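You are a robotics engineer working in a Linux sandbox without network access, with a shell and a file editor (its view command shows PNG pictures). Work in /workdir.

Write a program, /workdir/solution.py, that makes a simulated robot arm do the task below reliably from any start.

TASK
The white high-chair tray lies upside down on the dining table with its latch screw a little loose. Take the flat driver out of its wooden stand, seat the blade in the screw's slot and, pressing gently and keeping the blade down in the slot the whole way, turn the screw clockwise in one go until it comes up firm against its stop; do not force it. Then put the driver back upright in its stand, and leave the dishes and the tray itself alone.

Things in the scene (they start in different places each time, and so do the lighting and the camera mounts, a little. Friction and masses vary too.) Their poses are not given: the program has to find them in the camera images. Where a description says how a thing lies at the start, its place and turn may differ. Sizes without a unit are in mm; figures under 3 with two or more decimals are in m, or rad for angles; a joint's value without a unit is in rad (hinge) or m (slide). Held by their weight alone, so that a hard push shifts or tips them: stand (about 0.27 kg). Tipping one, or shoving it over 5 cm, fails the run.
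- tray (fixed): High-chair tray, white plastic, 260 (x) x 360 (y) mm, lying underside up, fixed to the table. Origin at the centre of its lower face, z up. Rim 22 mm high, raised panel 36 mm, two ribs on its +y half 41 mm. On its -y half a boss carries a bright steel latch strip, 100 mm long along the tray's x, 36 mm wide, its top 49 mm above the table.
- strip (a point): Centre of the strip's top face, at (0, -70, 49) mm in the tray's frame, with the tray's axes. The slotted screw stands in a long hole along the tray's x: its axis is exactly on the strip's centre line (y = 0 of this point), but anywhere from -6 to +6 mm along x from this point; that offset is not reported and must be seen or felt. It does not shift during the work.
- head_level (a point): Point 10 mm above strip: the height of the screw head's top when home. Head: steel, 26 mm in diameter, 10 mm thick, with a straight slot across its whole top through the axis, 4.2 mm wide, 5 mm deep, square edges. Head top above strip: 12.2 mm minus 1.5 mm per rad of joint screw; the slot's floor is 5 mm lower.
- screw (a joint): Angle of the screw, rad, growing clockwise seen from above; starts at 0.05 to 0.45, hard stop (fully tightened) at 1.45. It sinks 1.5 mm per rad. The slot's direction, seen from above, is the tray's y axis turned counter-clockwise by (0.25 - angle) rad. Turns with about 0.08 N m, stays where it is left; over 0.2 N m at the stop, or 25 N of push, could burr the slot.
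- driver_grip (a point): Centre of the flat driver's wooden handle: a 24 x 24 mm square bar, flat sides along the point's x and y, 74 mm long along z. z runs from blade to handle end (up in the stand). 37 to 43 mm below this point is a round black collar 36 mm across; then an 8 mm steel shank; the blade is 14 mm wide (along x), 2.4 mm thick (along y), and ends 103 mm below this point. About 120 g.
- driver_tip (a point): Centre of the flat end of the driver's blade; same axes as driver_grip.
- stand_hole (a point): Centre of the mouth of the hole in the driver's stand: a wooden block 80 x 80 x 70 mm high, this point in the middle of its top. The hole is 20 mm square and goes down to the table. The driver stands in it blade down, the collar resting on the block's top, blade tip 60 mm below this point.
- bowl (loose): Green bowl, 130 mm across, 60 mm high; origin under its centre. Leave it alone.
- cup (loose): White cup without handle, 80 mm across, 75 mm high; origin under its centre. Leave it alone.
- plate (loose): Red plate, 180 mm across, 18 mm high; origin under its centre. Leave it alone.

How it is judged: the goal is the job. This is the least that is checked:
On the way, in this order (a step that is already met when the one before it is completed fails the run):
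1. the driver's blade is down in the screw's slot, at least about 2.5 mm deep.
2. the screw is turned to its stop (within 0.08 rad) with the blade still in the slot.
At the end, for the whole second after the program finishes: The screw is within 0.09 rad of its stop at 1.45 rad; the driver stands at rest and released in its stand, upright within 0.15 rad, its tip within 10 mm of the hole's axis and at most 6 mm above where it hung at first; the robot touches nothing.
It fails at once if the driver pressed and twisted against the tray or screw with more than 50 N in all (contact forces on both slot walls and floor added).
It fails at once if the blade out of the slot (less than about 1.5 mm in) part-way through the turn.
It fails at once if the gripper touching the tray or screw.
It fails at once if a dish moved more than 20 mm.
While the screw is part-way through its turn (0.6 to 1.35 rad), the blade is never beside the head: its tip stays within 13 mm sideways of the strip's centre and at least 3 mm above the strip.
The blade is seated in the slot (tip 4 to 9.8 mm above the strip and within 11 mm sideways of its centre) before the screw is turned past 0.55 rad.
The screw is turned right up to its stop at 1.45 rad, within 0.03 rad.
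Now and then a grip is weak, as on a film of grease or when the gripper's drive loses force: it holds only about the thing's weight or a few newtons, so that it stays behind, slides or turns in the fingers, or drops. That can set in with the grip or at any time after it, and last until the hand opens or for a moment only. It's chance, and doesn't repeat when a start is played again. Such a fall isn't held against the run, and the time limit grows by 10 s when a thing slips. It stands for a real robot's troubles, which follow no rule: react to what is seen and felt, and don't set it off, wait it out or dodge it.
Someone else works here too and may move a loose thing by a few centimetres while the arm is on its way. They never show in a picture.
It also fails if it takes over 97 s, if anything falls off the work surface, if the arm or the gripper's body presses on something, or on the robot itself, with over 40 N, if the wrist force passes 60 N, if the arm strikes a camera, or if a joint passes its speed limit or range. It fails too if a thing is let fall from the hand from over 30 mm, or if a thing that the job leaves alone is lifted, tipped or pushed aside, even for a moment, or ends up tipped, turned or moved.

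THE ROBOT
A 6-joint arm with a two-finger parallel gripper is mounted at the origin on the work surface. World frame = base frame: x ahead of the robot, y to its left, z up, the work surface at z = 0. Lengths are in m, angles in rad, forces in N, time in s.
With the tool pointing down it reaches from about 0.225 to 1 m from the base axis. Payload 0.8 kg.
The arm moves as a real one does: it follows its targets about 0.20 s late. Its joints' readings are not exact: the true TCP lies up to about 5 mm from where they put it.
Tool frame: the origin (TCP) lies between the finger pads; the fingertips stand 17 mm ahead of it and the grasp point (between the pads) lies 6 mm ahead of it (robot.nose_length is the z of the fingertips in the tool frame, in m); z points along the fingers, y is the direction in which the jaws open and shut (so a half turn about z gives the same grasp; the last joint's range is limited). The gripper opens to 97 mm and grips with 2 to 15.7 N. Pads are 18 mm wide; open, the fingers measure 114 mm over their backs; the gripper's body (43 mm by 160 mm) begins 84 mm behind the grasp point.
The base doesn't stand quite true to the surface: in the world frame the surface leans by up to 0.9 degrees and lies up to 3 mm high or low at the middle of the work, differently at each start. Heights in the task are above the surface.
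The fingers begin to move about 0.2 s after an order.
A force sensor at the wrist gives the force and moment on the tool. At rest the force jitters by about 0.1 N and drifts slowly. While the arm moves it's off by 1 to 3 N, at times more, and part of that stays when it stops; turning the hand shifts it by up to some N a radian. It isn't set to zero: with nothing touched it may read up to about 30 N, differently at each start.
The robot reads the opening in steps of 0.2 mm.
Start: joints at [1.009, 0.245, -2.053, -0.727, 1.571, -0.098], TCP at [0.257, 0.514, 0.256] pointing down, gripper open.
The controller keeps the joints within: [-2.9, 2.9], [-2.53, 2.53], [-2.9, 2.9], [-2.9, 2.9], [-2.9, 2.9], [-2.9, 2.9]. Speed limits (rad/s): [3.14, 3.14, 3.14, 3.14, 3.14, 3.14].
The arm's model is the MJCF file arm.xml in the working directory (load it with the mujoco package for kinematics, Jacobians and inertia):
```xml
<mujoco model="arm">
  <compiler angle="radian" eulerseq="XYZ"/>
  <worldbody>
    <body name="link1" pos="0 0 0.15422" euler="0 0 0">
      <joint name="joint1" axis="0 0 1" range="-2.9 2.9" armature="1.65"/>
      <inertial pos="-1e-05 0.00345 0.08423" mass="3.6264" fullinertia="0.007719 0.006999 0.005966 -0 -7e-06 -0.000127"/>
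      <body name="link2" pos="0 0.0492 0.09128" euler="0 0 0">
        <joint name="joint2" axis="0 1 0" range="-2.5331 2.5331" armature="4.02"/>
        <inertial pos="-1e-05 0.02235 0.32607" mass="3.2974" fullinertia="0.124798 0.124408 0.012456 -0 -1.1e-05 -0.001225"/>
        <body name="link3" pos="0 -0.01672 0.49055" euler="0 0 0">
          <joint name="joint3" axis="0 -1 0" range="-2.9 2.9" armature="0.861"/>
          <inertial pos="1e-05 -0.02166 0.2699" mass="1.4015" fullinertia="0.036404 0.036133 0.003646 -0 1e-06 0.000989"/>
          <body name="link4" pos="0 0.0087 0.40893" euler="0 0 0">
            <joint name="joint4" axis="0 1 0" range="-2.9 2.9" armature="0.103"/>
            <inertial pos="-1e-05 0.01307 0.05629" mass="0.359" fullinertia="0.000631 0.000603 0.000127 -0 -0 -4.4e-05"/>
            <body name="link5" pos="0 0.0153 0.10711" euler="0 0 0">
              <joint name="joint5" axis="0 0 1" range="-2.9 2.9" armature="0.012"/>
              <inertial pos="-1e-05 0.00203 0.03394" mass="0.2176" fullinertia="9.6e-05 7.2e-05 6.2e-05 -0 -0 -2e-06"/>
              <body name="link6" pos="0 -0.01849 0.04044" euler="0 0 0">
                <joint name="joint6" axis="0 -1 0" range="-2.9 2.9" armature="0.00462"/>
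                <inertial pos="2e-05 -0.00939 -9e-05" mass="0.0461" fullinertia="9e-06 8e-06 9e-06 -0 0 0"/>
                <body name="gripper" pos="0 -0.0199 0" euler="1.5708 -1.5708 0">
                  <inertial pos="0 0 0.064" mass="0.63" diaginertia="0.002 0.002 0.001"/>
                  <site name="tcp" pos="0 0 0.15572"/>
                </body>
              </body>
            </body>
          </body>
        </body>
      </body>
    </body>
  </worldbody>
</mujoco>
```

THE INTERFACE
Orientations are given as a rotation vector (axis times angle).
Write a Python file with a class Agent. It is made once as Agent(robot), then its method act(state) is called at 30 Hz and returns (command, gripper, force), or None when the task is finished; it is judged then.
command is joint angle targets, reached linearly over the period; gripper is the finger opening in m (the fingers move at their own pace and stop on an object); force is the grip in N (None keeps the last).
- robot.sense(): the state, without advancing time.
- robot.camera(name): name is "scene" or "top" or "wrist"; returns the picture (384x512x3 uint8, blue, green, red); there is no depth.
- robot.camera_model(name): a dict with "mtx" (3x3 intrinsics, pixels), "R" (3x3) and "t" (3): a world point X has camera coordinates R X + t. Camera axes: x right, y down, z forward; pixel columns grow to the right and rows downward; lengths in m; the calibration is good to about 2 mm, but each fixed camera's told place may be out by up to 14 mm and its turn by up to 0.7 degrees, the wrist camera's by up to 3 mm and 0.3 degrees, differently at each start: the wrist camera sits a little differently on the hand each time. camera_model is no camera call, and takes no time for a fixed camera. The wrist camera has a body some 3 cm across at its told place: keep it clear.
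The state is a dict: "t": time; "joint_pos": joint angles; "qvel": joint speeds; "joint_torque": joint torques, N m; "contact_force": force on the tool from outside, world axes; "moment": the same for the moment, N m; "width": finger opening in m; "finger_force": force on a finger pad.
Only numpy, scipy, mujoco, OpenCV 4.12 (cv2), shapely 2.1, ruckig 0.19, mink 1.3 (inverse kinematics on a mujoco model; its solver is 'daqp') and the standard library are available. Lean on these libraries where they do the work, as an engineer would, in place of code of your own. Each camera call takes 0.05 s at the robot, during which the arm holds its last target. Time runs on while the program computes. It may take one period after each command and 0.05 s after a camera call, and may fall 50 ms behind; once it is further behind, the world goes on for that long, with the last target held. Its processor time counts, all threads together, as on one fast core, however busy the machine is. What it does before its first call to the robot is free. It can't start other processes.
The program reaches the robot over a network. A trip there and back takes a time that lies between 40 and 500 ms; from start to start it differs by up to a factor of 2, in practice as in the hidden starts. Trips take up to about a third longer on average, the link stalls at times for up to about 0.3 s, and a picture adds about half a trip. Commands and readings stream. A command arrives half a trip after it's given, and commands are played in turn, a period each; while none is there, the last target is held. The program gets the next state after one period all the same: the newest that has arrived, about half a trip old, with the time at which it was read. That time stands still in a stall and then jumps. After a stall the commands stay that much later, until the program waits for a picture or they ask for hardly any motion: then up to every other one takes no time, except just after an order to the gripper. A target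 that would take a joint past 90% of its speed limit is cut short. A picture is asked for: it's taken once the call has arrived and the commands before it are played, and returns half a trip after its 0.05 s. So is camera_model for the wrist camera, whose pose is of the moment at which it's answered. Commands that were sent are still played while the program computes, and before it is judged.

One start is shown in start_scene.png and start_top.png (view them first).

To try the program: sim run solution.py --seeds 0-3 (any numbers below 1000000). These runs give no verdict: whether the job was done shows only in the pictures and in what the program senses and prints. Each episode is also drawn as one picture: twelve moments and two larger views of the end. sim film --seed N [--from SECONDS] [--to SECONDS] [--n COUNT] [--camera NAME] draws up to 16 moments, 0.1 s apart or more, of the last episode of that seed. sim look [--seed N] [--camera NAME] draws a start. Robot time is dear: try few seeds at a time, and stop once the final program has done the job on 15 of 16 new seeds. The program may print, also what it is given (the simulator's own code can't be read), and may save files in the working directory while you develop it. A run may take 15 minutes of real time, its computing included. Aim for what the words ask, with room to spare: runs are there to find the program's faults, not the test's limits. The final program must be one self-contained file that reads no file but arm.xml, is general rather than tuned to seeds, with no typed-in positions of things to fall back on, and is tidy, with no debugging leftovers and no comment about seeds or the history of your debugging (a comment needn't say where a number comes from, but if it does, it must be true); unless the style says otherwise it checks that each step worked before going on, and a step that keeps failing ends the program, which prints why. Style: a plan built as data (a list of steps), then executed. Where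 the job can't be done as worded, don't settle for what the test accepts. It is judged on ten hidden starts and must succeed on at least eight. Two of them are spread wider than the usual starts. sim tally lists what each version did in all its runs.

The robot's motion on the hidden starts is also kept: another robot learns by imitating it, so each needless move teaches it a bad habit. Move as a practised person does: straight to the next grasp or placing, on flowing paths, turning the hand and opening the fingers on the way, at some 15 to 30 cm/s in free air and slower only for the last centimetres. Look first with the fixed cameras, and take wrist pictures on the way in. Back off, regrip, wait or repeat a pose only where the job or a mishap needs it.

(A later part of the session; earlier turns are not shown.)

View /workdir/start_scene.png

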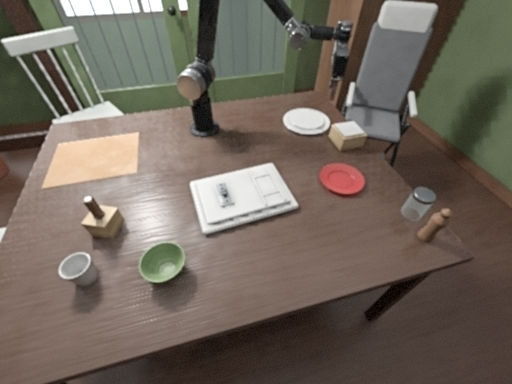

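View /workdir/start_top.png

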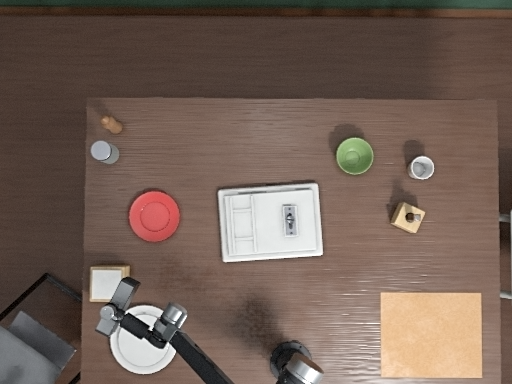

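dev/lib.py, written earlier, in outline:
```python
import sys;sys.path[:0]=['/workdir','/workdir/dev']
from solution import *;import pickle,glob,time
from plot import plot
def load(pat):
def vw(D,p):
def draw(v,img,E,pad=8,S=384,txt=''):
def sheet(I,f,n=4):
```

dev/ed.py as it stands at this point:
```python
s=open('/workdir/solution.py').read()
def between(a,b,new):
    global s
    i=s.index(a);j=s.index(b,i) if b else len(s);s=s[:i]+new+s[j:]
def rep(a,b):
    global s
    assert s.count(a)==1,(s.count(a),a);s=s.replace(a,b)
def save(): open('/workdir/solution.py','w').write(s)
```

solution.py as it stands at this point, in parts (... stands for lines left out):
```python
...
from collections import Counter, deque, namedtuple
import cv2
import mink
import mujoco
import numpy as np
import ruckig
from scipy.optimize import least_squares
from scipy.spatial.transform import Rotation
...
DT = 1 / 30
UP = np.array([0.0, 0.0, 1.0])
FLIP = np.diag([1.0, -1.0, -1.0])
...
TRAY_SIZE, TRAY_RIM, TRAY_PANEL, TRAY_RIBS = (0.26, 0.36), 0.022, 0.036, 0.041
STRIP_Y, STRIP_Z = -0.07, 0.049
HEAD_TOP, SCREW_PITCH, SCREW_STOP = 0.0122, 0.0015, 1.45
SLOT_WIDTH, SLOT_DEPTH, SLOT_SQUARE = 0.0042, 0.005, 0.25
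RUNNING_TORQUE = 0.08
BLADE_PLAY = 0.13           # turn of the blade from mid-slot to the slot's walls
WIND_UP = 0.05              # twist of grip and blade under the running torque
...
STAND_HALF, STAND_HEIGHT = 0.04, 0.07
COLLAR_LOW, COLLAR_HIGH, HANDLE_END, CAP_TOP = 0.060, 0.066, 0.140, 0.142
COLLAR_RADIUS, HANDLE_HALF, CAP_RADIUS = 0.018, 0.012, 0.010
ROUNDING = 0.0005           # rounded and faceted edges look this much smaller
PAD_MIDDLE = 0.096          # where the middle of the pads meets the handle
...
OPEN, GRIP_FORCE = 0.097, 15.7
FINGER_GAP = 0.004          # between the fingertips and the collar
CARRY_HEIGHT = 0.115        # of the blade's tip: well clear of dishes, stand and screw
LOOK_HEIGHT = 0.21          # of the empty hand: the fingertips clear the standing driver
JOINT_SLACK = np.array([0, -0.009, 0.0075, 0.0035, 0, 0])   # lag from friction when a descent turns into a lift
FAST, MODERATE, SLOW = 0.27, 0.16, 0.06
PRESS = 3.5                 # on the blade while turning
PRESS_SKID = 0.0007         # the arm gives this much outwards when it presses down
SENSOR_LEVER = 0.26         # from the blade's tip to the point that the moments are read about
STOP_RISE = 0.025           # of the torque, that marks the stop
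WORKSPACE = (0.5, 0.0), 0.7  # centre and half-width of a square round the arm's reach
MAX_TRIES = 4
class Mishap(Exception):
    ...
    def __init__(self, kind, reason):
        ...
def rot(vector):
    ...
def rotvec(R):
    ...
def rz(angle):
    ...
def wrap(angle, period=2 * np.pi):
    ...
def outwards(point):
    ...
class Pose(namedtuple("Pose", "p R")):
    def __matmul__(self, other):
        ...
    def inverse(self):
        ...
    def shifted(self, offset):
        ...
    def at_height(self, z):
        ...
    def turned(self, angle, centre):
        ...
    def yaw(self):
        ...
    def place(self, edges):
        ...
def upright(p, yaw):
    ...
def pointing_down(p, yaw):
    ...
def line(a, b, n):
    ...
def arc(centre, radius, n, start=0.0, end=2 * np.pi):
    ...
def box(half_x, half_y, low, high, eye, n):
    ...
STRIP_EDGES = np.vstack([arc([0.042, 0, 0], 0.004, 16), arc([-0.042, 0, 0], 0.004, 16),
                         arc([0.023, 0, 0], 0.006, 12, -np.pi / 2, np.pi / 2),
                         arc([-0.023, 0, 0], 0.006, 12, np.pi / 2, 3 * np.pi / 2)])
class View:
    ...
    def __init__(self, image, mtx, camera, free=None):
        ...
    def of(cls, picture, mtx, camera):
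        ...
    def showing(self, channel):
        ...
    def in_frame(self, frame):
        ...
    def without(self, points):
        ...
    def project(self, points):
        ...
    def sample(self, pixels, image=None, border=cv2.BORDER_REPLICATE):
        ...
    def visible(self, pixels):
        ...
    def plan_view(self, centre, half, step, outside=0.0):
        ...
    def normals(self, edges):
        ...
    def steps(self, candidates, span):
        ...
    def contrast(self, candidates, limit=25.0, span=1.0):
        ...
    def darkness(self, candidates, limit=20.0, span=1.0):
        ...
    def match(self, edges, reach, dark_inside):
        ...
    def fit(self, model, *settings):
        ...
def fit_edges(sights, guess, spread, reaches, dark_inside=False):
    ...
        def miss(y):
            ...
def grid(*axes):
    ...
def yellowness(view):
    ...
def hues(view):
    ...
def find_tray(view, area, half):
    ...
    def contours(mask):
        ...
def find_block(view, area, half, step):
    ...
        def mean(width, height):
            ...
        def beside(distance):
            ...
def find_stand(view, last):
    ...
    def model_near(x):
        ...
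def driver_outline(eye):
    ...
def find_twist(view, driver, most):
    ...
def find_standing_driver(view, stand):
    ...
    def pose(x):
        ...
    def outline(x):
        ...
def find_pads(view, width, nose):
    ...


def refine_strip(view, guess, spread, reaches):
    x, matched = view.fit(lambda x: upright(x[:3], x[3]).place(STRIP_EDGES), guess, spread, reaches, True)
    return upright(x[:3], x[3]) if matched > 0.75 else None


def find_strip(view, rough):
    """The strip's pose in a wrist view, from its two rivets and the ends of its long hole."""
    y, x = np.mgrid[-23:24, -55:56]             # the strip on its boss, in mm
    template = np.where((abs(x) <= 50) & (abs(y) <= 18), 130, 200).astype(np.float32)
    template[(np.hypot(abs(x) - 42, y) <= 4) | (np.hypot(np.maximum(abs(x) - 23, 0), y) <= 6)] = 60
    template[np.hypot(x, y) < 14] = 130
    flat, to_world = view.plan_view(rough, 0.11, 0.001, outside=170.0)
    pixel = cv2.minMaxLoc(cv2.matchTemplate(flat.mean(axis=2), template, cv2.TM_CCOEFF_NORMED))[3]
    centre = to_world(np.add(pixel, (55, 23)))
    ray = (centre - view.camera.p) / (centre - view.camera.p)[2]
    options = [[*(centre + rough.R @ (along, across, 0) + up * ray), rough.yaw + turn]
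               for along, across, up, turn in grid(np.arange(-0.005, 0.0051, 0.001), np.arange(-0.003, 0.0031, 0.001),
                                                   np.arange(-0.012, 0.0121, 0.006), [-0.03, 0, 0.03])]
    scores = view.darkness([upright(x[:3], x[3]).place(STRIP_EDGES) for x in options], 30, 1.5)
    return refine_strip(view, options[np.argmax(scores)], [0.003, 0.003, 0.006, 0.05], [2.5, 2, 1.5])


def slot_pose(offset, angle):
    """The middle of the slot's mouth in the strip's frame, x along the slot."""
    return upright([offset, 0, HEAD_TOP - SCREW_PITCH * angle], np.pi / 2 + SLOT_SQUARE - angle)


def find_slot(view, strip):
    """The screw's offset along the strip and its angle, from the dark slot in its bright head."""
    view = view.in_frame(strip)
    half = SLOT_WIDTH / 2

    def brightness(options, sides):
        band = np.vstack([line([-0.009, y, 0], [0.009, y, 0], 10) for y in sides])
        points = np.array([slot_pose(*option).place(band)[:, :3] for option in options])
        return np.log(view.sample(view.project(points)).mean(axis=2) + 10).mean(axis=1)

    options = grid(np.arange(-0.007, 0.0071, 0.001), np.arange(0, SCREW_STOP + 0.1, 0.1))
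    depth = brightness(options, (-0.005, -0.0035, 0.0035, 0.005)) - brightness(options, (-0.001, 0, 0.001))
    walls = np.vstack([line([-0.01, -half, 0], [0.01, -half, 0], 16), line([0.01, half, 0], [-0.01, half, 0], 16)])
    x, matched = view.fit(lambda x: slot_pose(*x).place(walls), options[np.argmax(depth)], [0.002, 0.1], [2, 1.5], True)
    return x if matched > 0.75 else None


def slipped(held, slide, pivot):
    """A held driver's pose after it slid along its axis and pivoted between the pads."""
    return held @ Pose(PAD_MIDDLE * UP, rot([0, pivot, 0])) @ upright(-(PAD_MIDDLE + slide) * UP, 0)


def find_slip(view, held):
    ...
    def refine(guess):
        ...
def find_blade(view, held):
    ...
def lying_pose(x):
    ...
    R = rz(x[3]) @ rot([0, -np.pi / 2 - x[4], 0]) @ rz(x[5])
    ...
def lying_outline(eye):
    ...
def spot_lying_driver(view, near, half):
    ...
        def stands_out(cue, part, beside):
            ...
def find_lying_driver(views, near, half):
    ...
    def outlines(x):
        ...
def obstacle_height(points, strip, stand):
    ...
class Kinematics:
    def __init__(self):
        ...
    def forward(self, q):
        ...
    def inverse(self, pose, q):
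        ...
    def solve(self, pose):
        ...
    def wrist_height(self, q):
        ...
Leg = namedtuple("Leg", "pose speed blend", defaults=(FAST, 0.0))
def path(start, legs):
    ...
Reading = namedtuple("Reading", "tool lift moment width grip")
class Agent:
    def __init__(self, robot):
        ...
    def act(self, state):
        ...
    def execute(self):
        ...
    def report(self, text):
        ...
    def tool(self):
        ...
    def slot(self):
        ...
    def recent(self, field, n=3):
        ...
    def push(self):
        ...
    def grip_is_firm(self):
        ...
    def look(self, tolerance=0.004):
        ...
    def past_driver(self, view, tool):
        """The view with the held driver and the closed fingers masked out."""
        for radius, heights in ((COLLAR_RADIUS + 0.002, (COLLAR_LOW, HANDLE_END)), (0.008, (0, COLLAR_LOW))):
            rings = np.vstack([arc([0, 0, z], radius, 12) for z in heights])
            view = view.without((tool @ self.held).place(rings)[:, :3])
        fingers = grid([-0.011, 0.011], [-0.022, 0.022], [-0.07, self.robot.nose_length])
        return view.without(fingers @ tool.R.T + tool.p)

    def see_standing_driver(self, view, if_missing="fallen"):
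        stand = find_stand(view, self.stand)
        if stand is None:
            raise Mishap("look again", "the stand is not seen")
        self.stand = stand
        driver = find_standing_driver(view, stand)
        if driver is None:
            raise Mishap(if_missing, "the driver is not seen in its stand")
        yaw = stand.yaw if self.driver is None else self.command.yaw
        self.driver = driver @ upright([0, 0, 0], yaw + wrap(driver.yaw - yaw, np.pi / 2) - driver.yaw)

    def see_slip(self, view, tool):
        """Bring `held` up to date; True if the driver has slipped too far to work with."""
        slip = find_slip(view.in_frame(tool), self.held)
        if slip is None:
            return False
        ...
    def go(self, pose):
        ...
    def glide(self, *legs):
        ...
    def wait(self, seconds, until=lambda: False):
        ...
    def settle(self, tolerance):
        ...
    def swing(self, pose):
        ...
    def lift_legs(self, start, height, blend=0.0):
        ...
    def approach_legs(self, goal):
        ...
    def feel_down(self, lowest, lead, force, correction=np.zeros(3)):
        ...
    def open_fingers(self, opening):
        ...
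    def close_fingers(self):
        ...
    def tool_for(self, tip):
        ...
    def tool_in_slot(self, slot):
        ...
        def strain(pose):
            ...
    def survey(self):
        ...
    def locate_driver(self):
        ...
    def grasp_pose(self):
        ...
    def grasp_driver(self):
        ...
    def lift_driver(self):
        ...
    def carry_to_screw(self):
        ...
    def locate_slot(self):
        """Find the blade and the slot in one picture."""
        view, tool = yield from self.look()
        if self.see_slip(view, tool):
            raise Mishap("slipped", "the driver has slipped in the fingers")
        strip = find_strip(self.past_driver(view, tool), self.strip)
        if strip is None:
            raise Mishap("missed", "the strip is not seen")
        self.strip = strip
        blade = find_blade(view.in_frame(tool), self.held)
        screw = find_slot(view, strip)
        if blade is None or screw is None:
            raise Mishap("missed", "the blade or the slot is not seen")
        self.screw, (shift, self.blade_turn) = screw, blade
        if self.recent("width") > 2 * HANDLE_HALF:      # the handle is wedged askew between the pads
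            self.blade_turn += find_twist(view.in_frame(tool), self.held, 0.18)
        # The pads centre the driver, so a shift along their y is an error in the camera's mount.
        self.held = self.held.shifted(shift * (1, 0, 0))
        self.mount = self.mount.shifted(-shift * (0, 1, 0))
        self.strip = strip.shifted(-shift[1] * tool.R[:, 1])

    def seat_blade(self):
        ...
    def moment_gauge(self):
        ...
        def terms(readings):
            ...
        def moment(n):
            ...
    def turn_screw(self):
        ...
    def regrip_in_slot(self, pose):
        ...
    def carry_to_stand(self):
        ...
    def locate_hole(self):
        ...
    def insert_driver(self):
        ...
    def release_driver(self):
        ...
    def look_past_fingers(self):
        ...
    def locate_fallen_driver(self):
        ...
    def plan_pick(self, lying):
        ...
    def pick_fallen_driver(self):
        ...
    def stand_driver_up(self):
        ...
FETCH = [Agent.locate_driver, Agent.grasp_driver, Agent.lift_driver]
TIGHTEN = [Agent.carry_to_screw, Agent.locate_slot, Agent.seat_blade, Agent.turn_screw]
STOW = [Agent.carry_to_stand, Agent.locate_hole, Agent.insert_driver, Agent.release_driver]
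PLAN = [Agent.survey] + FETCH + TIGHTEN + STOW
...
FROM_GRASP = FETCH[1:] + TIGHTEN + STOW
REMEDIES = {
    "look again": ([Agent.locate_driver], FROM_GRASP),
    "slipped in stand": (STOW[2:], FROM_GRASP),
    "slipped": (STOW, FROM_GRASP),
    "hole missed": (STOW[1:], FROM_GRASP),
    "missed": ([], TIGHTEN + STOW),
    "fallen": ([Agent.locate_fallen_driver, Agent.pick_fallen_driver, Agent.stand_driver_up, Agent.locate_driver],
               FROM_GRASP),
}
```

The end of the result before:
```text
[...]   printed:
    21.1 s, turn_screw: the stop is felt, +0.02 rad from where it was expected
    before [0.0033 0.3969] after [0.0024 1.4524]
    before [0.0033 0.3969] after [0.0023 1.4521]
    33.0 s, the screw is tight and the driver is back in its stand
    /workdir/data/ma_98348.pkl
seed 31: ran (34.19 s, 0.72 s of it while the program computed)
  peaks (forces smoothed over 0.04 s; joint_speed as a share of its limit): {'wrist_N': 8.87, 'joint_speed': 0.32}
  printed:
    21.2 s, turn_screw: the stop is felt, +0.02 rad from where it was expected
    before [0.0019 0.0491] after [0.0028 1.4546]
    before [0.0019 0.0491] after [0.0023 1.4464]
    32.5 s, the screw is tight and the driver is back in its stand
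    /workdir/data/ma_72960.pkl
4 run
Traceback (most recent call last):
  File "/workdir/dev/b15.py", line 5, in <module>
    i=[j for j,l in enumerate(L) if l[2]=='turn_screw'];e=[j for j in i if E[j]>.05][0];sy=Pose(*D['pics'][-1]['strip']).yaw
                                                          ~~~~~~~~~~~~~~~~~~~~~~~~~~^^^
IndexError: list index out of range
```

```bash
cd /workdir && cat > dev/c1.py <<'EOF'
from lib import *
for n,D in load('ma_110631'):
    I=[]
    for p in D['pics']:
        print(p['name'],p['strip'] and (p['strip'][0]*1e3,Pose(*p['strip']).yaw))
        im=p['img'].copy()
        if p['name']=='locate_slot':
            v,tool=vw(D,p)
            for u in v.project(Pose(*p['strip']).place(STRIP_EDGES)[:,:3]): cv2.circle(im,tuple(u.round().astype(int)),1,(0,255,0),-1)
        if p['name'] in('survey','locate_slot'): I.append(im)
    sheet(I[:4],'m1.png',2)
EOF
python dev/c1.py
```

View /workdir/m1.png

```text
survey None
locate_driver (array([606.71, 210.35,  49.  ]), np.float64(-0.27094681351135397))
grasp_driver (array([606.71, 210.35,  49.  ]), np.float64(-0.27094681351135397))
lift_driver (array([606.71, 210.35,  49.  ]), np.float64(-0.27094681351135397))
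locate_slot (array([606.71, 210.35,  49.  ]), np.float64(-0.27094681351135397))
locate_slot (array([606.71, 210.35,  49.  ]), np.float64(-0.27094681351135397))
locate_slot (array([606.71, 210.35,  49.  ]), np.float64(-0.27094681351135397))
locate_slot (array([606.71, 210.35,  49.  ]), np.float64(-0.27094681351135397))
```

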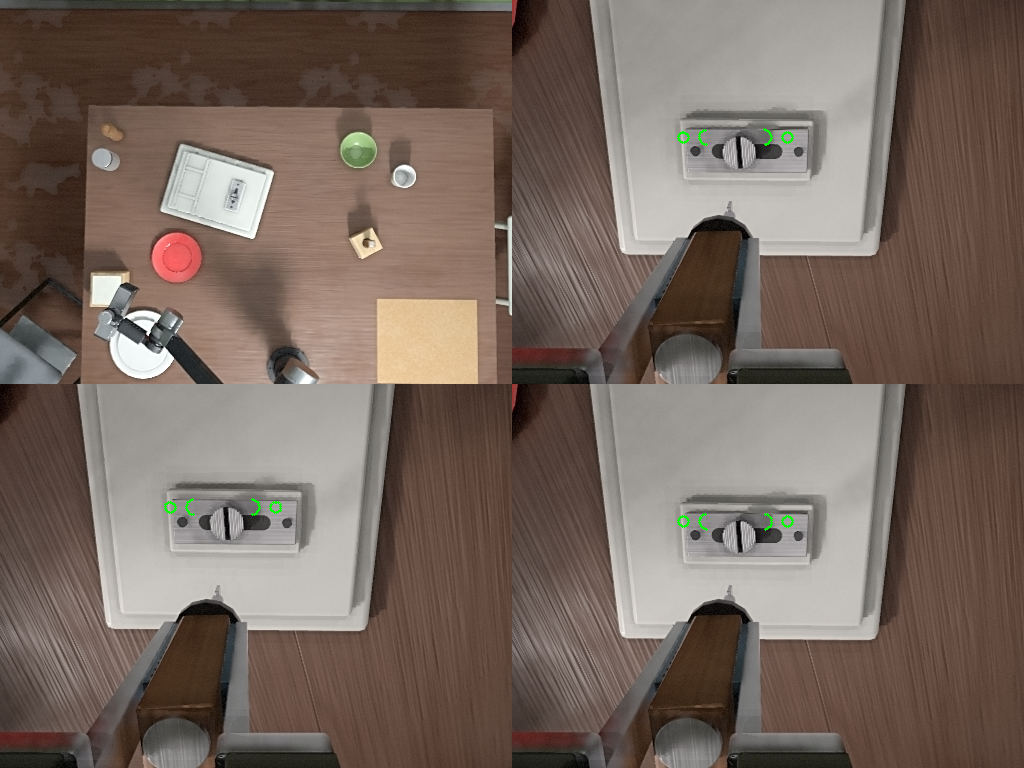

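```bash
cd /workdir && cat > dev/c2.py <<'EOF'
from lib import *
import solution as S
class A: 
    class robot: nose_length=0.017
for n,D in load('ma_110631'):
    I=[]
    for p in D['pics']:
        if p['name']!='locate_slot': continue
        v,tool=vw(D,p);a=A();a.held=Pose(*p['held']);v=Agent.past_driver(a,v,tool);rough=Pose(*p['strip'])
        y, x = np.mgrid[-23:24, -55:56]
        template = np.where((abs(x) <= 50) & (abs(y) <= 18), 130, 200).astype(np.float32)
        template[(np.hypot(abs(x) - 42, y) <= 4) | (np.hypot(np.maximum(abs(x) - 23, 0), y) <= 6)] = 60
        template[np.hypot(x, y) < 14] = 130
        flat, to_world = v.plan_view(rough, 0.11, 0.001, outside=170.0)
        m=cv2.matchTemplate(flat.mean(axis=2), template, cv2.TM_CCOEFF_NORMED);print(cv2.minMaxLoc(m))
        I+= [cv2.resize(flat.astype(np.uint8),(384,384)),cv2.resize(cv2.merge([np.clip(m*255,0,255).astype(np.uint8)]*3),(384,384))]
    sheet(I[:4],'m1.png',4)
EOF
python dev/c2.py
```

View /workdir/m1.png

```text
(-0.4928889870643616, 0.5148585438728333, (72, 126), (21, 167))
(-0.5241612195968628, 0.5168976187705994, (109, 13), (21, 156))
(-0.48856446146965027, 0.524795413017273, (71, 126), (21, 168))
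(-0.5227668881416321, 0.5086860060691833, (109, 13), (21, 156))
```

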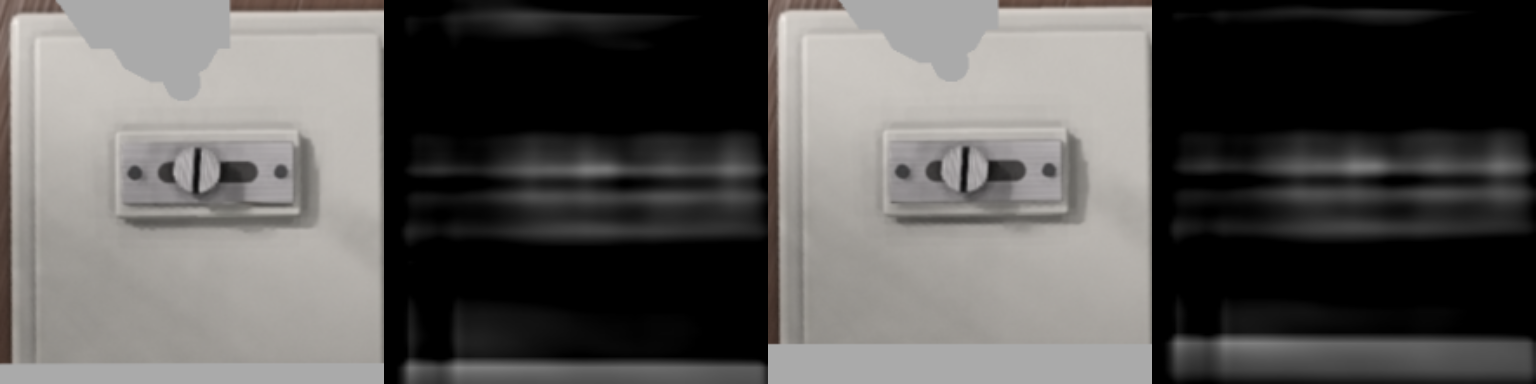

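```bash
cd /workdir && cp solution.py dev/old_solution.py && cd dev && cat > edit14.py <<'EOF'
from ed import *
between("def find_strip(view, rough):","def slot_pose(",'''def find_strip(view, rough):
    """The strip's pose in a wrist view, from four dark marks in a row: its two rivets and the ends of its long hole."""
    flat, to_world = view.plan_view(rough, 0.11, 0.001, outside=170.0)
    shade, marks = np.log(flat.mean(axis=2) + 10), []
    y, x = np.mgrid[-11:12, -46:47]             # in mm
    for place in (-42, -25, 25, 42):
        mark = np.hypot(x - place, y) <= 2.5
        sides = [(abs(x - place) <= 3) & (abs(y - side) <= 1) for side in (-9, 9)]
        darker = [cv2.filter2D(shade, -1, side / side.sum() - mark / mark.sum()) for side in sides]
        marks.append(np.minimum(np.min(darker, axis=0), 0.4))
    score = cv2.blur(np.mean(marks, axis=0) + 0.5 * np.min(marks, axis=0), (3, 3))
    offsets = grid(np.arange(-0.004, 0.0041, 0.001), np.arange(-0.003, 0.0031, 0.001),
                   np.arange(-0.012, 0.0121, 0.006), [-0.03, 0, 0.03])
    for _ in range(3):
        pixel = cv2.minMaxLoc(score)[3]
        centre = to_world(pixel)
        ray = (centre - view.camera.p) / (centre - view.camera.p)[2]
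        options = [[*(centre + rough.R @ (along, across, 0) + up * ray), rough.yaw + turn]
                   for along, across, up, turn in offsets]
        scores = view.darkness([upright(x[:3], x[3]).place(STRIP_EDGES) for x in options], 30, 1.5)
        strip = refine_strip(view, options[np.argmax(scores)], [0.003, 0.003, 0.006, 0.05], [2.5, 2, 1.5])
        if strip is not None:
            return strip
        cv2.circle(score, pixel, 5, -1, cv2.FILLED)
    return None


''')
save()
EOF
python edit14.py; cd ..; cat > dev/c3.py <<'EOF'
from lib import *
import solution as S, old_solution as O
class A: 
    class robot: nose_length=0.017
rng=np.random.default_rng(0);tot=Counter()
log=[]
_fe=S.fit_edges
def fe(*a,**k):
    r=_fe(*a,**k);log.append(r[1]);return r
S.fit_edges=fe
seen=set()
for n,D in load(''):
    if 'pics' not in D or n.split('_')[-1] in seen: continue
    P=[p for p in D['pics'] if p.get('name')=='locate_slot' and p.get('held') and p.get('strip')]
    if not P: continue
    seen.add(n.split('_')[-1]);p=P[0]
    v,tool=vw(D,p);a=A();a.held=Pose(*p['held']);v0=Agent.past_driver(a,v,tool);rough=Pose(*p['strip'])
    log.clear();t=time.time();ref=find_strip(v0,rough);t=time.time()-t;l=list(log);old=O.find_strip(v0,rough)
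    if ref is None: print(n,'NONE',old is None);continue
    log.clear();sl=find_slot(v,ref);ms=list(log);log.clear();b=find_blade(v.in_frame(tool),a.held);mb=list(log)
    res=[]
    for k in range(8):
        im=255*np.clip((p['img']/255.)**rng.uniform(.7,1.4)*rng.uniform(.55,1.3),0,1)+rng.normal(0,2,p['img'].shape)
        v=View.of(np.clip(im,0,255),v.mtx,v.camera);v1=Agent.past_driver(a,v,tool)
        r=upright(ref.p+rng.uniform(-1,1,3)*(.025,.025,.008),ref.yaw+rng.uniform(-.04,.04))
        log.clear();s=find_strip(v1,r);tries=len(log)
        sl2=None if s is None else find_slot(v,s);b2=find_blade(v.in_frame(tool),a.held)
        res.append('X' if s is None else 'W' if np.linalg.norm(s.p-ref.p)>.002 else 's' if sl2 is None else 'S' if abs(sl2-sl)[0]>.0006 or abs(sl2-sl)[1]>.06 else 'b' if b2 is None else 'B' if b is not None and (b2[1]!=b[1] or abs(b2[0]-b[0]).max()>.0006) else str(tries))
    print(n,np.array(l),np.array(ms),np.array(mb),b is not None,'%.2fs'%t,None if old is None else (old.p-ref.p)*1e3,''.join(res))
EOF
python dev/c3.py
```

```text
a_104781 [1.] [1.] [1.] True 0.11s [0. 0. 0.] 11111111
a_127845 NONE False
a_80702 [0.96] [0.81] [0.8] True 0.09s [-0.   -0.01 -0.07] s21s1s11
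a_86900 [1.] [1.] [0.8] True 0.09s [ 0.   -0.    0.02] X1111X11
b_101378 [0.98] [1.] [0.8] True 0.09s [-0.01  0.   -0.03] 11111111
b_59953 [1.] [1.] [1.] True 0.08s [-0. -0. -0.] X1113111
b_65304 [1.] [1.] [1.] True 0.08s [ 0. -0. -0.] 11111111
b_87746 [1.] [1.] [0.73] True 0.10s [0. 0. 0.] BBBBBB1B
e_109226 [1.] [1.] [0.93] True 0.09s [0.   0.01 0.01] 11111111
e_113817 NONE False
e_113940 [0.98] [1.] [1.] True 0.09s [-0. -0.  0.] 1X11111X
e_77005 [0.96] [1.] [1.] True 0.10s [0. 0. 0.] 111X1X11
e_98211 [1.] [1.] [1.] True 0.09s [0.01 0.01 0.03] 13111311
f_103791 NONE False
f_105426 [1.] [1.] [0.87] True 0.09s [0. 0. 0.] 1111211B
f_106243 [1.] [1.] [1.] True 0.08s [0. 0. 0.] 11131111
f_106737 [1.] [1.] [1.] True 0.09s [0.05 0.02 0.16] 11111111
f_114641 NONE False
f_60269 [1.] [1.] [1.] True 0.10s [0. 0. 0.] 113111X1
f_78783 NONE False
f_92651 [1.] [1.] [1.] True 0.09s [0. 0. 0.] 11111111
g_102501 [0.98] [1.] [0.87] True 0.09s [-0.    0.01  0.03] 111111X1
g_112764 [1.] [1.] [0.8] True 0.09s [-0.01  0.    0.08] 111111X1
g_114339 NONE False
g_79665 [1.] [1.] [0.53] False 0.10s [ 0.   -0.    0.01] bbXbbbbb
g_98158 [0.46 1.  ] [1.] [1.] True 0.14s [-0. -0. -0.] 31X11111
ma_110631 NONE True
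ma_118742 [1.] [1.] [0.8] True 0.09s [-0.  0.  0.] 11111111
ma_72960 [1.] [1.] [1.] True 0.08s [-0.   -0.   -0.03] 11111111
ma_98348 [0.98] [1.] [1.] True 0.09s [ 0.01 -0.    0.04] XXX31X11
r27_80204 [1.] [1.] [1.] True 0.09s [0.01 0.01 0.03] X11111X1
```

```bash
cd /workdir && cat > dev/c2.py <<'EOF'
from lib import *
import solution as S
class A: 
    class robot: nose_length=0.017
I=[]
for tag in ('ma_110631','a_127845','f_103791','g_114339'):
  for n,D in load(tag):
    for p in [p for p in D['pics'] if p['name']=='locate_slot'][:1]:
        v,tool=vw(D,p);a=A();a.held=Pose(*p['held']);v=Agent.past_driver(a,v,tool);rough=Pose(*p['strip'])
        flat, to_world = v.plan_view(rough, 0.11, 0.001, outside=170.0)
        shade, marks = np.log(flat.mean(axis=2) + 10), []
        y, x = np.mgrid[-11:12, -46:47]             # in mm
        for place in (-42, -25, 25, 42):
            mark = np.hypot(x - place, y) <= 2.5
            sides = [(abs(x - place) <= 3) & (abs(y - side) <= 1) for side in (-9, 9)]
            darker = [cv2.filter2D(shade, -1, side / side.sum() - mark / mark.sum()) for side in sides]
            marks.append(np.minimum(np.min(darker, axis=0), 0.4))
        m = cv2.blur(np.mean(marks, axis=0) + 0.5 * np.min(marks, axis=0), (3, 3));print(cv2.minMaxLoc(m))
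        I+= [cv2.resize(flat.astype(np.uint8),(384,384)),cv2.resize(cv2.merge([np.clip(m*400,0,255).astype(np.uint8)]*3),(384,384))]
sheet(I,'m1.png',4)
EOF
python dev/c2.py
```

View /workdir/m1.png

```text
(-1.23543381690979, 0.6000000238418579, (105, 89), (176, 0))
(-0.8975676894187927, 0.6000000238418579, (114, 46), (0, 201))
(-1.506380558013916, 0.6000000238418579, (185, 10), (177, 0))
(-1.2421598434448242, 0.6000000238418579, (120, 83), (175, 0))
```

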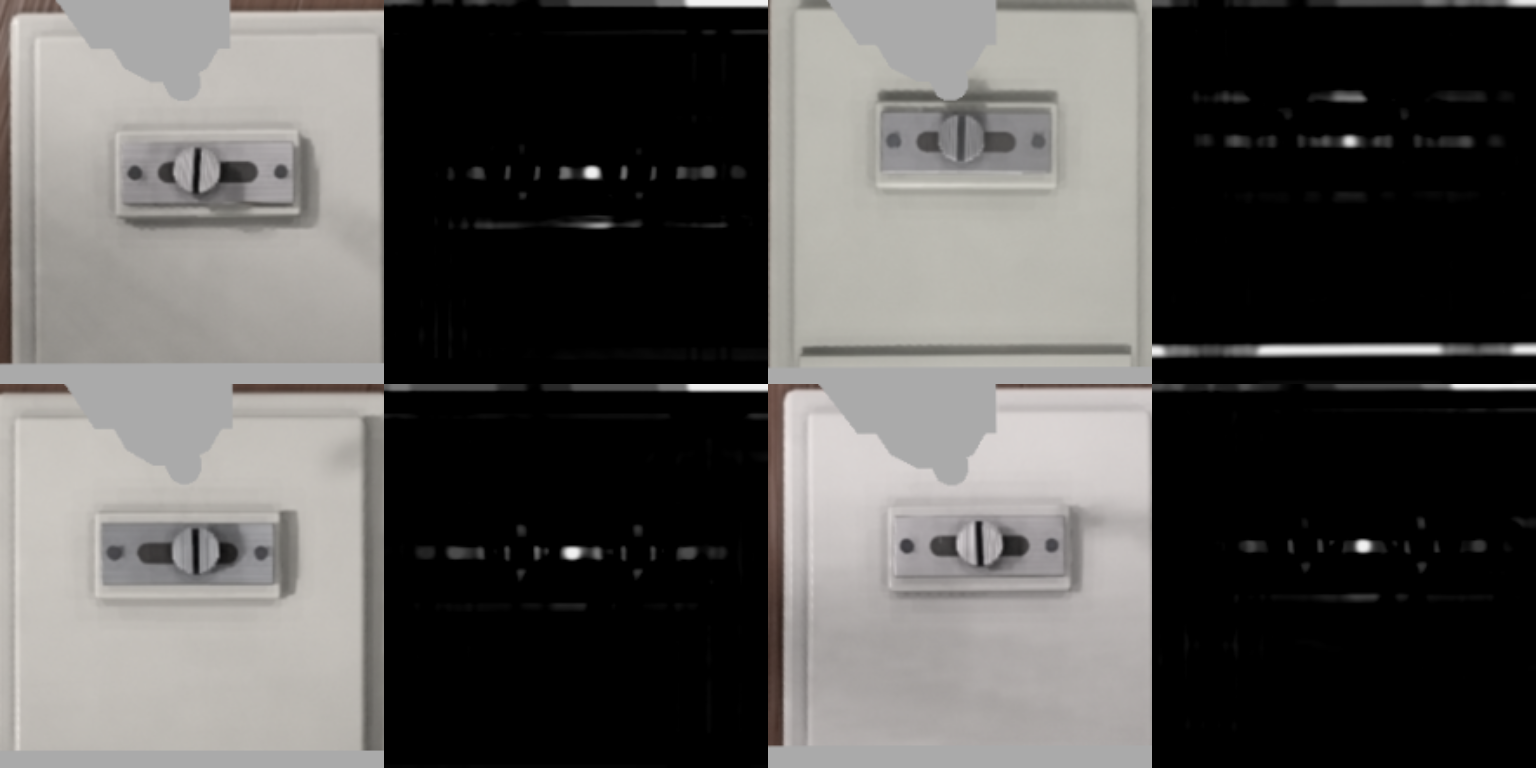

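```bash
cd /workdir/dev && cat > edit15.py <<'EOF'
from ed import *
rep("""        sides = [(abs(x - place) <= 3) & (abs(y - side) <= 1) for side in (-9, 9)]
        darker = [cv2.filter2D(shade, -1, side / side.sum() - mark / mark.sum()) for side in sides]
""","""        steel = [np.hypot(x - a, y - b) <= 2 for a, b in ((place, -9), (place, 9), (np.sign(place) * 33.5, 0))]
        darker = [cv2.filter2D(shade, -1, patch / patch.sum() - mark / mark.sum()) for patch in steel]
""")
save()
EOF
python edit15.py; cd ..; python dev/c3.py
```

```text
a_104781 [1.] [1.] [1.] True 0.11s [0. 0. 0.] 11111111
a_127845 [1.] [1.] [0.27] False 0.10s [0. 0. 0.] bbbbbbbb
a_80702 [0.96] [0.81] [0.8] True 0.09s [-0.   -0.01 -0.07] 1s1s1s11
a_86900 [1.] [0.97] [0.8] True 0.09s [ 0.   -0.01 -0.01] 11111111
b_101378 [0.98] [1.] [0.8] True 0.10s [-0.01 -0.   -0.  ] 11111111
b_59953 [1.] [1.] [1.] True 0.10s [-0. -0. -0.] 11111111
b_65304 [1.] [1.] [1.] True 0.09s [0. 0. 0.] 11111111
b_87746 [1.] [1.] [0.73] True 0.10s [0. 0. 0.] BB1BBBBB
e_109226 [1.] [1.] [0.93] True 0.10s [-0.    0.01  0.03] 11111111
e_113817 [1.] [1.] [1.] True 0.10s [0. 0. 0.] 11111111
e_113940 [0.98] [1.] [1.] True 0.10s [-0. -0.  0.] 11111111
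e_77005 [0.96] [1.] [1.] True 0.10s [-0.01  0.   -0.  ] 11111111
e_98211 [1.] [1.] [1.] True 0.09s [0.01 0.01 0.03] 11111111
f_103791 [0.96] [1.] [1.] True 0.10s [0. 0. 0.] 11111111
f_105426 [1.] [1.] [0.87] True 0.10s [0. 0. 0.] 11111111
f_106243 [1.] [1.] [1.] True 0.10s [0. 0. 0.] 11111111
f_106737 [1.] [1.] [1.] True 0.10s [0.05 0.02 0.16] 11111111
f_114641 [1.] [1.] [0.87] True 0.10s [-0. -0. -0.] 11111111
f_60269 [1.] [1.] [1.] True 0.11s [0. 0. 0.] 11111111
f_78783 [1.] [1.] [1.] True 0.10s [0. 0. 0.] 11111111
f_92651 [1.] [1.] [1.] True 0.11s [0. 0. 0.] 11111111
g_102501 [0.98] [1.] [0.87] True 0.10s [0.   0.01 0.04] 11111111
g_112764 [1.] [1.] [0.8] True 0.10s [-0.01  0.    0.03] 11111111
g_114339 [1.] [1.] [1.] True 0.11s [-0.   -0.01 -0.04] 11111111
g_79665 [1.] [1.] [0.53] False 0.10s [ 0.   -0.    0.01] b1bbbbbb
g_98158 [1.] [1.] [1.] True 0.10s [-0. -0. -0.] 11111111
ma_110631 [1.] [1.] [0.8] True 0.10s None 11111111
ma_118742 [1.] [1.] [0.8] True 0.10s [0. 0. 0.] 11111111
ma_72960 [1.] [1.] [1.] True 0.10s [-0.    0.   -0.02] 11111111
ma_98348 [0.98] [1.] [1.] True 0.09s [ 0.01 -0.    0.04] 11111111
r27_80204 [1.] [1.] [1.] True 0.10s [ 0.01 -0.    0.03] 11111111
```

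```bash
cd /workdir && cat > dev/c4.py <<'EOF'
from lib import *
import solution as S
class A: 
    class robot: nose_length=0.017
I=[];J=[]
for tag in ('a_127845','a_80702','b_87746','g_79665','ma_110631','ma_118742','g_112764','b_101378'):
  for n,D in load(tag):
    for p in [p for p in D['pics'] if p['name']=='locate_slot'][:1]:
        v,tool=vw(D,p);a=A();a.held=Pose(*p['held']);sl=find_slip(v.in_frame(tool),a.held);v1=Agent.past_driver(a,v,tool);rough=Pose(*p['strip'])
        st=find_strip(v1,rough);s=find_slot(v,st);b=find_blade(v.in_frame(tool),a.held);print(n,sl,s,b and (b[0]*1e3,b[1]),len([p for p in D['pics'] if p['name']=='locate_slot']))
        wide, thin, tall = 0.007, 0.0012, 0.013
        E=np.vstack([line([0, -thin, 0], [wide, -thin, 0], 6), line([wide, -thin, 0], [wide, thin, 0], 3),line([wide, thin, 0], [wide, thin, tall], 6)])
        I.append(draw(v.in_frame(tool),p['img'],a.held.shifted(b[0] if b else 0).place(E),pad=14,S=300,txt=n))
        half=SLOT_WIDTH/2;walls = np.vstack([line([-0.01, -half, 0], [0.01, -half, 0], 16), line([0.01, half, 0], [-0.01, half, 0], 16)])
        J.append(draw(v,p['img'],(st@slot_pose(*s)).place(walls),pad=14,S=300,txt=n))
sheet(I+J,'m1.png',4)
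EOF
python dev/c4.py
```

View /workdir/m1.png

```text
a_127845 [-0.    0.03] [-0.    0.22] None 1
a_80702 [ 0. -0.] [0.   0.34] (array([ 0.76, -0.48,  0.  ]), 0.0) 1
b_87746 [-0.  0.] [-0.   0.4] (array([-1.  ,  0.23,  0.  ]), 0.0) 1
g_79665 [0.02 0.01] [0.  0.4] None 2
ma_110631 [0. 0.] [-0.01  0.18] (array([ 0.04, -0.26,  0.  ]), 0.0) 4
ma_118742 [-0.    0.01] [-0.    0.05] (array([-0.06, -0.01,  0.  ]), 0.0) 1
g_112764 [-0. -0.] [-0.    0.45] (array([ 0.57, -0.  ,  0.  ]), 0.0) 1
b_101378 [-0.  0.] [-0.01  0.2 ] (array([ 0.27, -0.01,  0.  ]), 0.0) 1
```

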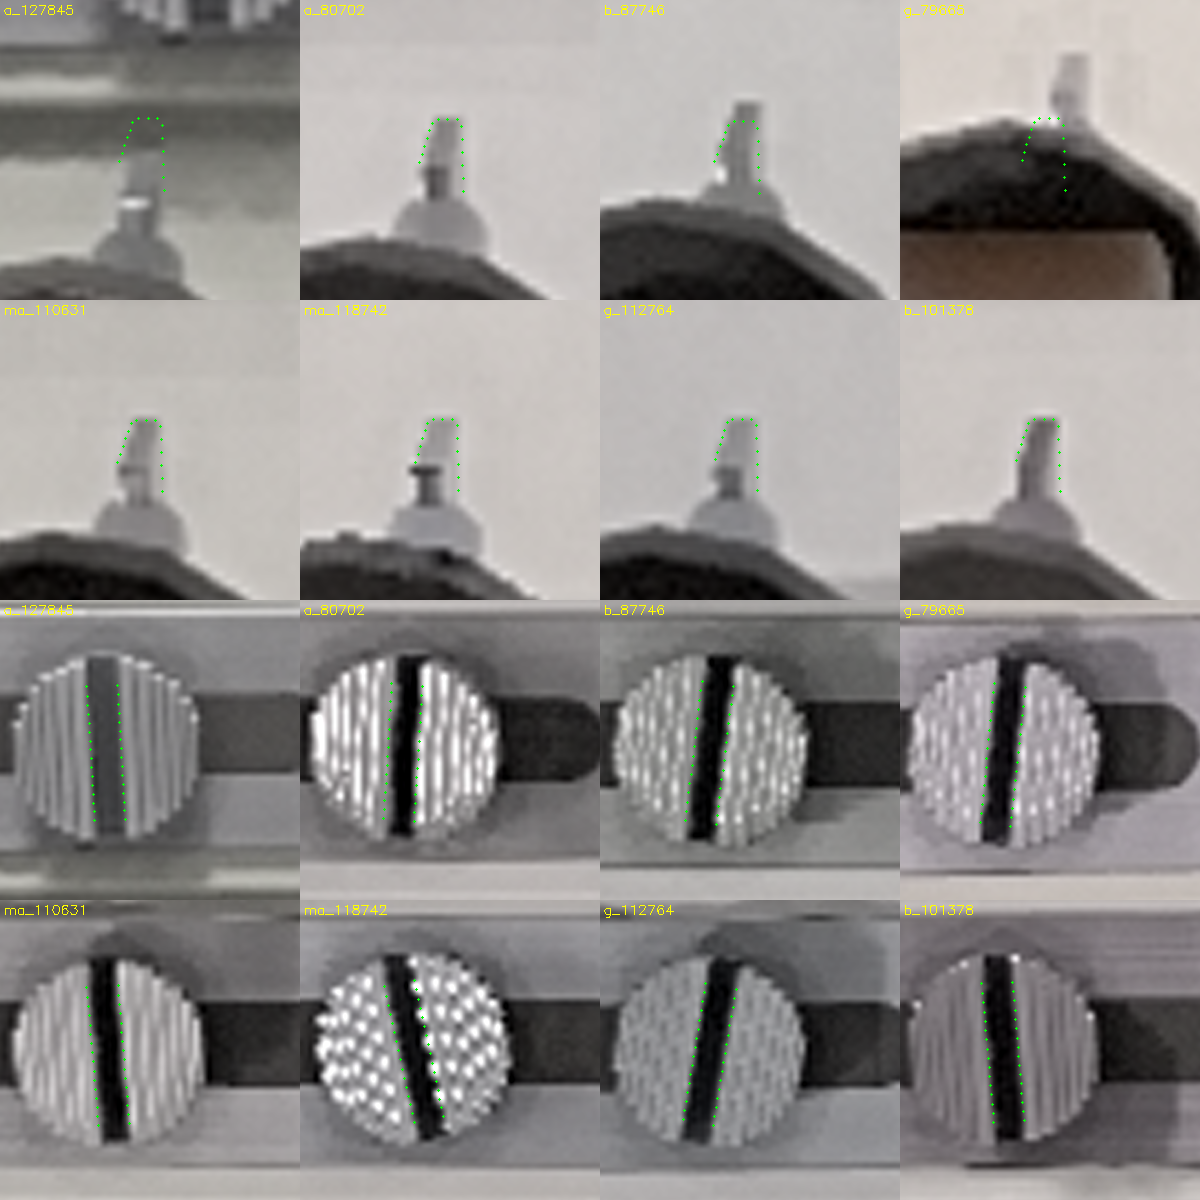

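```bash
cd /workdir/dev && cat > edit16.py <<'EOF'
from ed import *
between("    depth = brightness(options, (-0.005","def slipped(",'''    head, floor = brightness(options, (-0.005, -0.0035, 0.0035, 0.005)), brightness(options, (-0.001, 0, 0.001))
    best = np.argmax(head - floor)
    matt = view.showing(np.minimum(view.image.mean(axis=2), 0.85 * np.exp(head[best])))      # without the sparkle
    walls = np.vstack([line([-0.01, -half, 0], [0.01, -half, 0], 16), line([0.01, half, 0], [-0.01, half, 0], 16)])
    x, matched = matt.fit(lambda x: slot_pose(*x).place(walls), options[best], [0.002, 0.1], [2, 1.5], True)
    return x if matched > 0.65 else None


''')
rep('''        """Find the blade and the slot in one picture."""
''','''        """Find the blade and the slot in one picture. A blade that stays unseen is taken to be where it was grasped."""
''')
rep('''        screw = find_slot(view, strip)
''','''        if blade is None and self.failures[Agent.locate_slot]:
            blade = np.zeros(3), self.blade_turn
        screw = find_slot(view, strip)
''')
save()
EOF
python edit16.py; cd ..; sed -i 's/old=O.find_strip(v0,rough)/old=None/; s/None if old is None else (old.p-ref.p)\*1e3/(sl-O.find_slot(v,ref))*(1e3,100)/' dev/c3.py; python dev/c3.py
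```

```bash
cd /workdir; cat > dev/c5.py <<'EOF'
from lib import *
import solution as S
class A: 
    class robot: nose_length=0.017
rng=np.random.default_rng(0);log=[]
_fe=S.fit_edges
def fe(*a,**k):
    r=_fe(*a,**k);log.append(r[1]);return r
S.fit_edges=fe
seen=set()
for n,D in load(''):
    if 'pics' not in D or n.split('_')[-1] in seen or not any(p.get('name')=='locate_slot' and p.get('stand') for p in D['pics']): continue
    seen.add(n.split('_')[-1]);out=[]
    for name in ('locate_driver','grasp_driver','locate_hole','release_driver'):
        P=[p for p in D['pics'] if p['name']==name]
        if not P: out.append('-'*20);continue
        p=P[0];v,tool=vw(D,p);last=Pose(*p['stand'])
        def run(v):
            if name=='locate_hole':
                a=A();a.held=Pose(*p['held']);v=Agent.past_driver(a,v,tool)
            log.clear();s=find_stand(v,last);m=max(log[1:]);log.clear()
            d=None if s is None or name=='locate_hole' else find_standing_driver(v,s)
            return s,d,[m]+list(log)
        s,d,m=run(v);res=''
        for k in range(4):
            im=255*np.clip((p['img']/255.)**rng.uniform(.8,1.25)*rng.uniform(.7,1.2)*rng.uniform(.95,1.05,3),0,1)+rng.normal(0,1.5,p['img'].shape)
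            s2,d2,_=run(View.of(np.clip(im,0,255),v.mtx,v.camera))
            res+='X' if s2 is None or s is None else 'W' if np.linalg.norm(s2.p-s.p)>.003 else '.' if name=='locate_hole' else 'd' if d2 is None or d is None else 'D' if np.linalg.norm(d2.p-d.p)>.003 or abs(wrap(d2.yaw-d.yaw,np.pi/2))>.08 else '.'
        out.append(' '.join('%.2f'%x for x in m)+' '+res)
    print('%-10s'%n,' | '.join(out))
EOF
python dev/c5.py
```

```text
a_104781 [1.] [1.] [1.] True 0.13s [-0.07 -0.38] 11111111
a_127845 [1.] [1.] [0.27] False 0.12s [-0.02  0.42] bbbbbbbb
a_80702 [0.96] [0.72] [0.8] True 0.09s [-0.19 -0.06] 1s1s1s11
a_86900 [1.] [0.97] [0.8] True 0.09s [0.08 1.25] 11111111
b_101378 [0.98] [1.] [0.8] True 0.10s [-0.01 -0.34] 11111111
b_59953 [1.] [1.] [1.] True 0.10s [-0.   -0.29] 11111111
b_65304 [1.] [1.] [1.] True 0.10s [-0.   -0.13] 11111111
b_87746 [1.] [1.] [0.73] True 0.10s [-0.06  0.03] BB1BBBBB
e_109226 [1.] [0.97] [0.93] True 0.10s [-0.02 -0.69] 11111111
e_113817 [1.] [1.] [1.] True 0.09s [-0.07 -0.83] 11111111
e_113940 [0.98] [1.] [1.] True 0.09s [0.02 0.02] 11111111
e_77005 [0.96] [0.94] [1.] True 0.09s [0.09 0.35] 11111111
e_98211 [1.] [1.] [1.] True 0.10s [-0.04  0.52] 11111111
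f_103791 [0.96] [0.94] [1.] True 0.11s [-0.19 -2.92] 11111111
f_105426 [1.] [1.] [0.87] True 0.10s [-0.12 -0.21] 11111111
f_106243 [1.] [1.] [1.] True 0.10s [-0.03  0.01] 11111111
f_106737 [1.] [1.] [1.] True 0.12s [-0.02  0.22] 11111111
f_114641 [1.] [1.] [0.87] True 0.11s [-0.03 -1.  ] 11111111
f_60269 [1.] [1.] [1.] True 0.10s [-0.09 -0.68] 11111111
f_78783 [1.] [1.] [1.] True 0.10s [-0.05 -0.52] 11111111
f_92651 [1.] [1.] [1.] True 0.10s [-0.04 -1.45] 11111111
g_102501 [0.98] [0.97] [0.87] True 0.09s [0.02 0.36] 11111111
g_112764 [1.] [1.] [0.8] True 0.10s [0.01 0.04] 11111111
g_114339 [1.] [1.] [1.] True 0.11s [-0.07 -1.39] 11111111
g_79665 [1.] [1.] [0.53] False 0.09s [-0.07 -0.14] b1bbbbbb
g_98158 [1.] [1.] [1.] True 0.09s [-0.02 -0.09] 11111111
ma_110631 [1.] [1.] [0.8] True 0.09s [-0.05  0.25] 11111111
ma_118742 [1.] [0.84] [0.8] True 0.09s [0.04 0.54] 11111111
ma_72960 [1.] [1.] [1.] True 0.09s [-0.08 -1.57] 11111111
ma_98348 [0.98] [1.] [1.] True 0.10s [-0.06  0.25] 11111111
r27_80204 [1.] [1.] [1.] True 0.11s [-0.   -0.36] 11111111
```

```text
a_104781   0.78 0.97 0.83 .... | 0.75 0.81 0.76 .... | -------------------- | 0.88 0.97 0.86 ....
a_127845   0.75 0.97 0.83 .... | 0.64 1.00 0.87 .... | -------------------- | 0.82 1.00 0.79 ....
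a_80702    0.81 1.00 0.90 .... | 0.88 1.00 0.82 .... | -------------------- | 0.83 0.94 0.77 ....
a_86900    0.79 1.00 0.90 .... | 0.80 1.00 0.83 .... | -------------------- | 0.80 0.88 0.82 ....
b_101378   0.97 0.94 0.76 .... | 0.90 0.75 0.80 .... | 0.91 .... | 0.96 0.91 0.95 ....
b_59953    0.95 0.94 0.89 .... | 0.83 1.00 0.89 .... | 0.79 .... | 0.93 1.00 0.83 ....
b_65304    0.91 1.00 0.87 .... | 0.67 0.85 0.83 .... | 0.85 .... | 0.82 1.00 0.79 ....
b_87746    0.94 0.91 0.89 .... | 0.81 0.94 0.85 .... | 0.93 .... | 0.94 0.91 0.90 ....
e_109226   0.91 0.97 0.93 .... | 0.86 0.95 0.84 .... | 0.93 .... | 0.94 0.94 0.87 ....
e_113817   0.93 1.00 0.84 .... | 0.88 1.00 0.79 .... | 0.85 .... | 0.93 1.00 0.84 ....
e_113940   0.94 0.94 0.86 ...X | 0.79 1.00 0.80 .... | 0.95 .... | 0.95 0.97 0.84 ....
e_77005    0.87 1.00 0.86 .... | 0.73 0.96 0.85 .... | 0.88 .... | 0.85 1.00 0.87 ....
e_98211    0.88 1.00 0.87 .... | 0.90 0.89 0.80 .... | 0.93 .... | 0.92 1.00 0.86 ....
f_103791   0.82 0.97 0.81 .... | 0.88 0.86 0.80 .... | 0.85 .... | 0.81 1.00 0.83 ....
f_105426   0.82 1.00 0.89 .... | 0.74 0.75 0.80 .... | 0.78 .... | 0.76 1.00 0.80 ....
f_106243   0.84 1.00 0.83 .... | 0.89 1.00 0.70 .... | 0.90 .... | 0.88 1.00 0.80 ....
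f_106737   0.95 1.00 0.86 .... | 0.85 1.00 0.79 .... | 0.91 .... | 0.89 1.00 0.83 ....
f_114641   0.79 0.97 0.87 .... | 0.77 0.69 0.76 .... | 0.96 .... | 0.94 0.97 0.82 ....
f_60269    0.89 1.00 0.84 .... | 0.81 1.00 0.86 .... | 0.80 .... | 0.74 1.00 0.86 ....
f_78783    0.93 0.94 0.75 .... | 0.86 1.00 0.79 .... | 0.94 .... | 0.89 1.00 0.84 ....
f_92651    0.90 0.91 0.89 .... | 0.82 0.78 0.75 .... | 0.92 .... | 0.91 0.97 0.88 ....
g_102501   0.80 1.00 0.87 .... | 0.66 0.86 0.84 .... | -------------------- | --------------------
g_112764   0.91 1.00 0.86 .... | 0.82 0.88 0.92 .... | 0.96 .... | 0.95 0.97 0.83 ....
g_114339   0.91 0.91 0.92 .... | 0.68 0.87 0.78 .... | 0.83 .... | 0.69 1.00 0.79 ....
g_79665    0.86 1.00 0.86 .... | 0.79 1.00 0.66 .... | 0.91 .... | 0.86 1.00 0.86 ....
g_98158    0.94 0.97 0.80 .... | 0.79 0.83 0.83 .... | 0.97 .... | 0.89 1.00 0.83 ....
ma_110631  0.88 1.00 0.84 .... | 0.76 0.81 0.81 .... | -------------------- | --------------------
ma_118742  0.86 1.00 0.87 .... | 0.79 0.68 0.76 .... | 0.98 .... | 0.85 1.00 0.82 ....
ma_72960   0.88 1.00 0.88 .... | 0.90 0.97 0.82 .... | 0.97 .... | 0.91 0.94 0.90 ....
ma_98348   0.92 1.00 0.83 .... | 0.84 0.91 0.79 .... | 0.97 .... | 0.92 0.97 0.75 ....
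r27_80204  0.71 0.97 0.90 .... | 0.77 0.96 0.85 .... | 0.82 .... | 0.63 0.88 0.87 ....
```

```bash
cd /workdir/dev && cat > edit17.py <<'EOF'
from ed import *
between("    head, floor = brightness(options","def slipped(",'''    depth = brightness(options, (-0.005, -0.0035, 0.0035, 0.005)) - brightness(options, (-0.001, 0, 0.001))
    walls = np.vstack([line([-0.01, -half, 0], [0.01, -half, 0], 16), line([0.01, half, 0], [-0.01, half, 0], 16)])
    x, matched = view.fit(lambda x: slot_pose(*x).place(walls), options[np.argmax(depth)], [0.002, 0.1], [2, 1.5], True)
    return x if matched > 0.55 else None


''')
between("    def see_standing_driver(","        self.driver = driver @ upright",'''    def see_standing_driver(self, view, if_missing="fallen"):
        """Bring `stand` and `driver` up to date. Once both have been seen, the driver alone is proof enough."""
        stand = find_stand(view, self.stand)
        self.stand = stand or self.stand
        driver = find_standing_driver(view, self.stand) if stand or self.driver else None
        if driver is None and stand is None:
            raise Mishap("look again", "the stand is not seen")
        if driver is None:
            raise Mishap(if_missing, "the driver is not seen in its stand")
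        yaw = self.stand.yaw if self.driver is None else self.command.yaw
''')
save()
EOF
python edit17.py; cd ..; python dev/c3.py | grep -v 11111111; awk 'length>120{print NR": "$0}' solution.py
cat > dev/c6.py <<'EOF'
from lib import *
import solution as S
# false-positive check: driver search at a wrong place (stand moved), and in an empty stand
class A: 
    class robot: nose_length=0.017
rng=np.random.default_rng(0);c=Counter();seen=set()
for n,D in load(''):
    if 'pics' not in D or n.split('_')[-1] in seen or not any(p.get('name')=='locate_slot' and p.get('stand') for p in D['pics']): continue
    seen.add(n.split('_')[-1])
    p=[p for p in D['pics'] if p['name']=='grasp_driver'][0];v,tool=vw(D,p);last=Pose(*p['stand']);ref=find_standing_driver(v,last)
    c['ref',ref is not None]+=1
    for k in range(6):
        a=rng.uniform(0,6.3);r=rng.uniform(.015,.04);wrong=last.shifted([r*np.cos(a),r*np.sin(a),0])
        d=find_standing_driver(v,wrong);s=find_stand(v,wrong)
        c['driver',None if d is None else bool(np.linalg.norm(d.p-ref.p)<.003)]+=1
        c['stand',None if s is None else bool(np.linalg.norm(s.p-last.p)<.004)]+=1
print(c)
EOF
python dev/c6.py
```

```text
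a_127845 [1.] [1.] [0.27] False 0.11s [ 0.   -0.07] bbbbbbbb
b_87746 [1.] [1.] [0.73] True 0.10s [ 0.   -0.03] BB1BBBBB
g_79665 [1.] [1.] [0.53] False 0.09s [-0.02  0.04] b1bbbbbb
Counter({('stand', True): 186, ('driver', None): 185, ('ref', True): 31, ('driver', True): 1})
```

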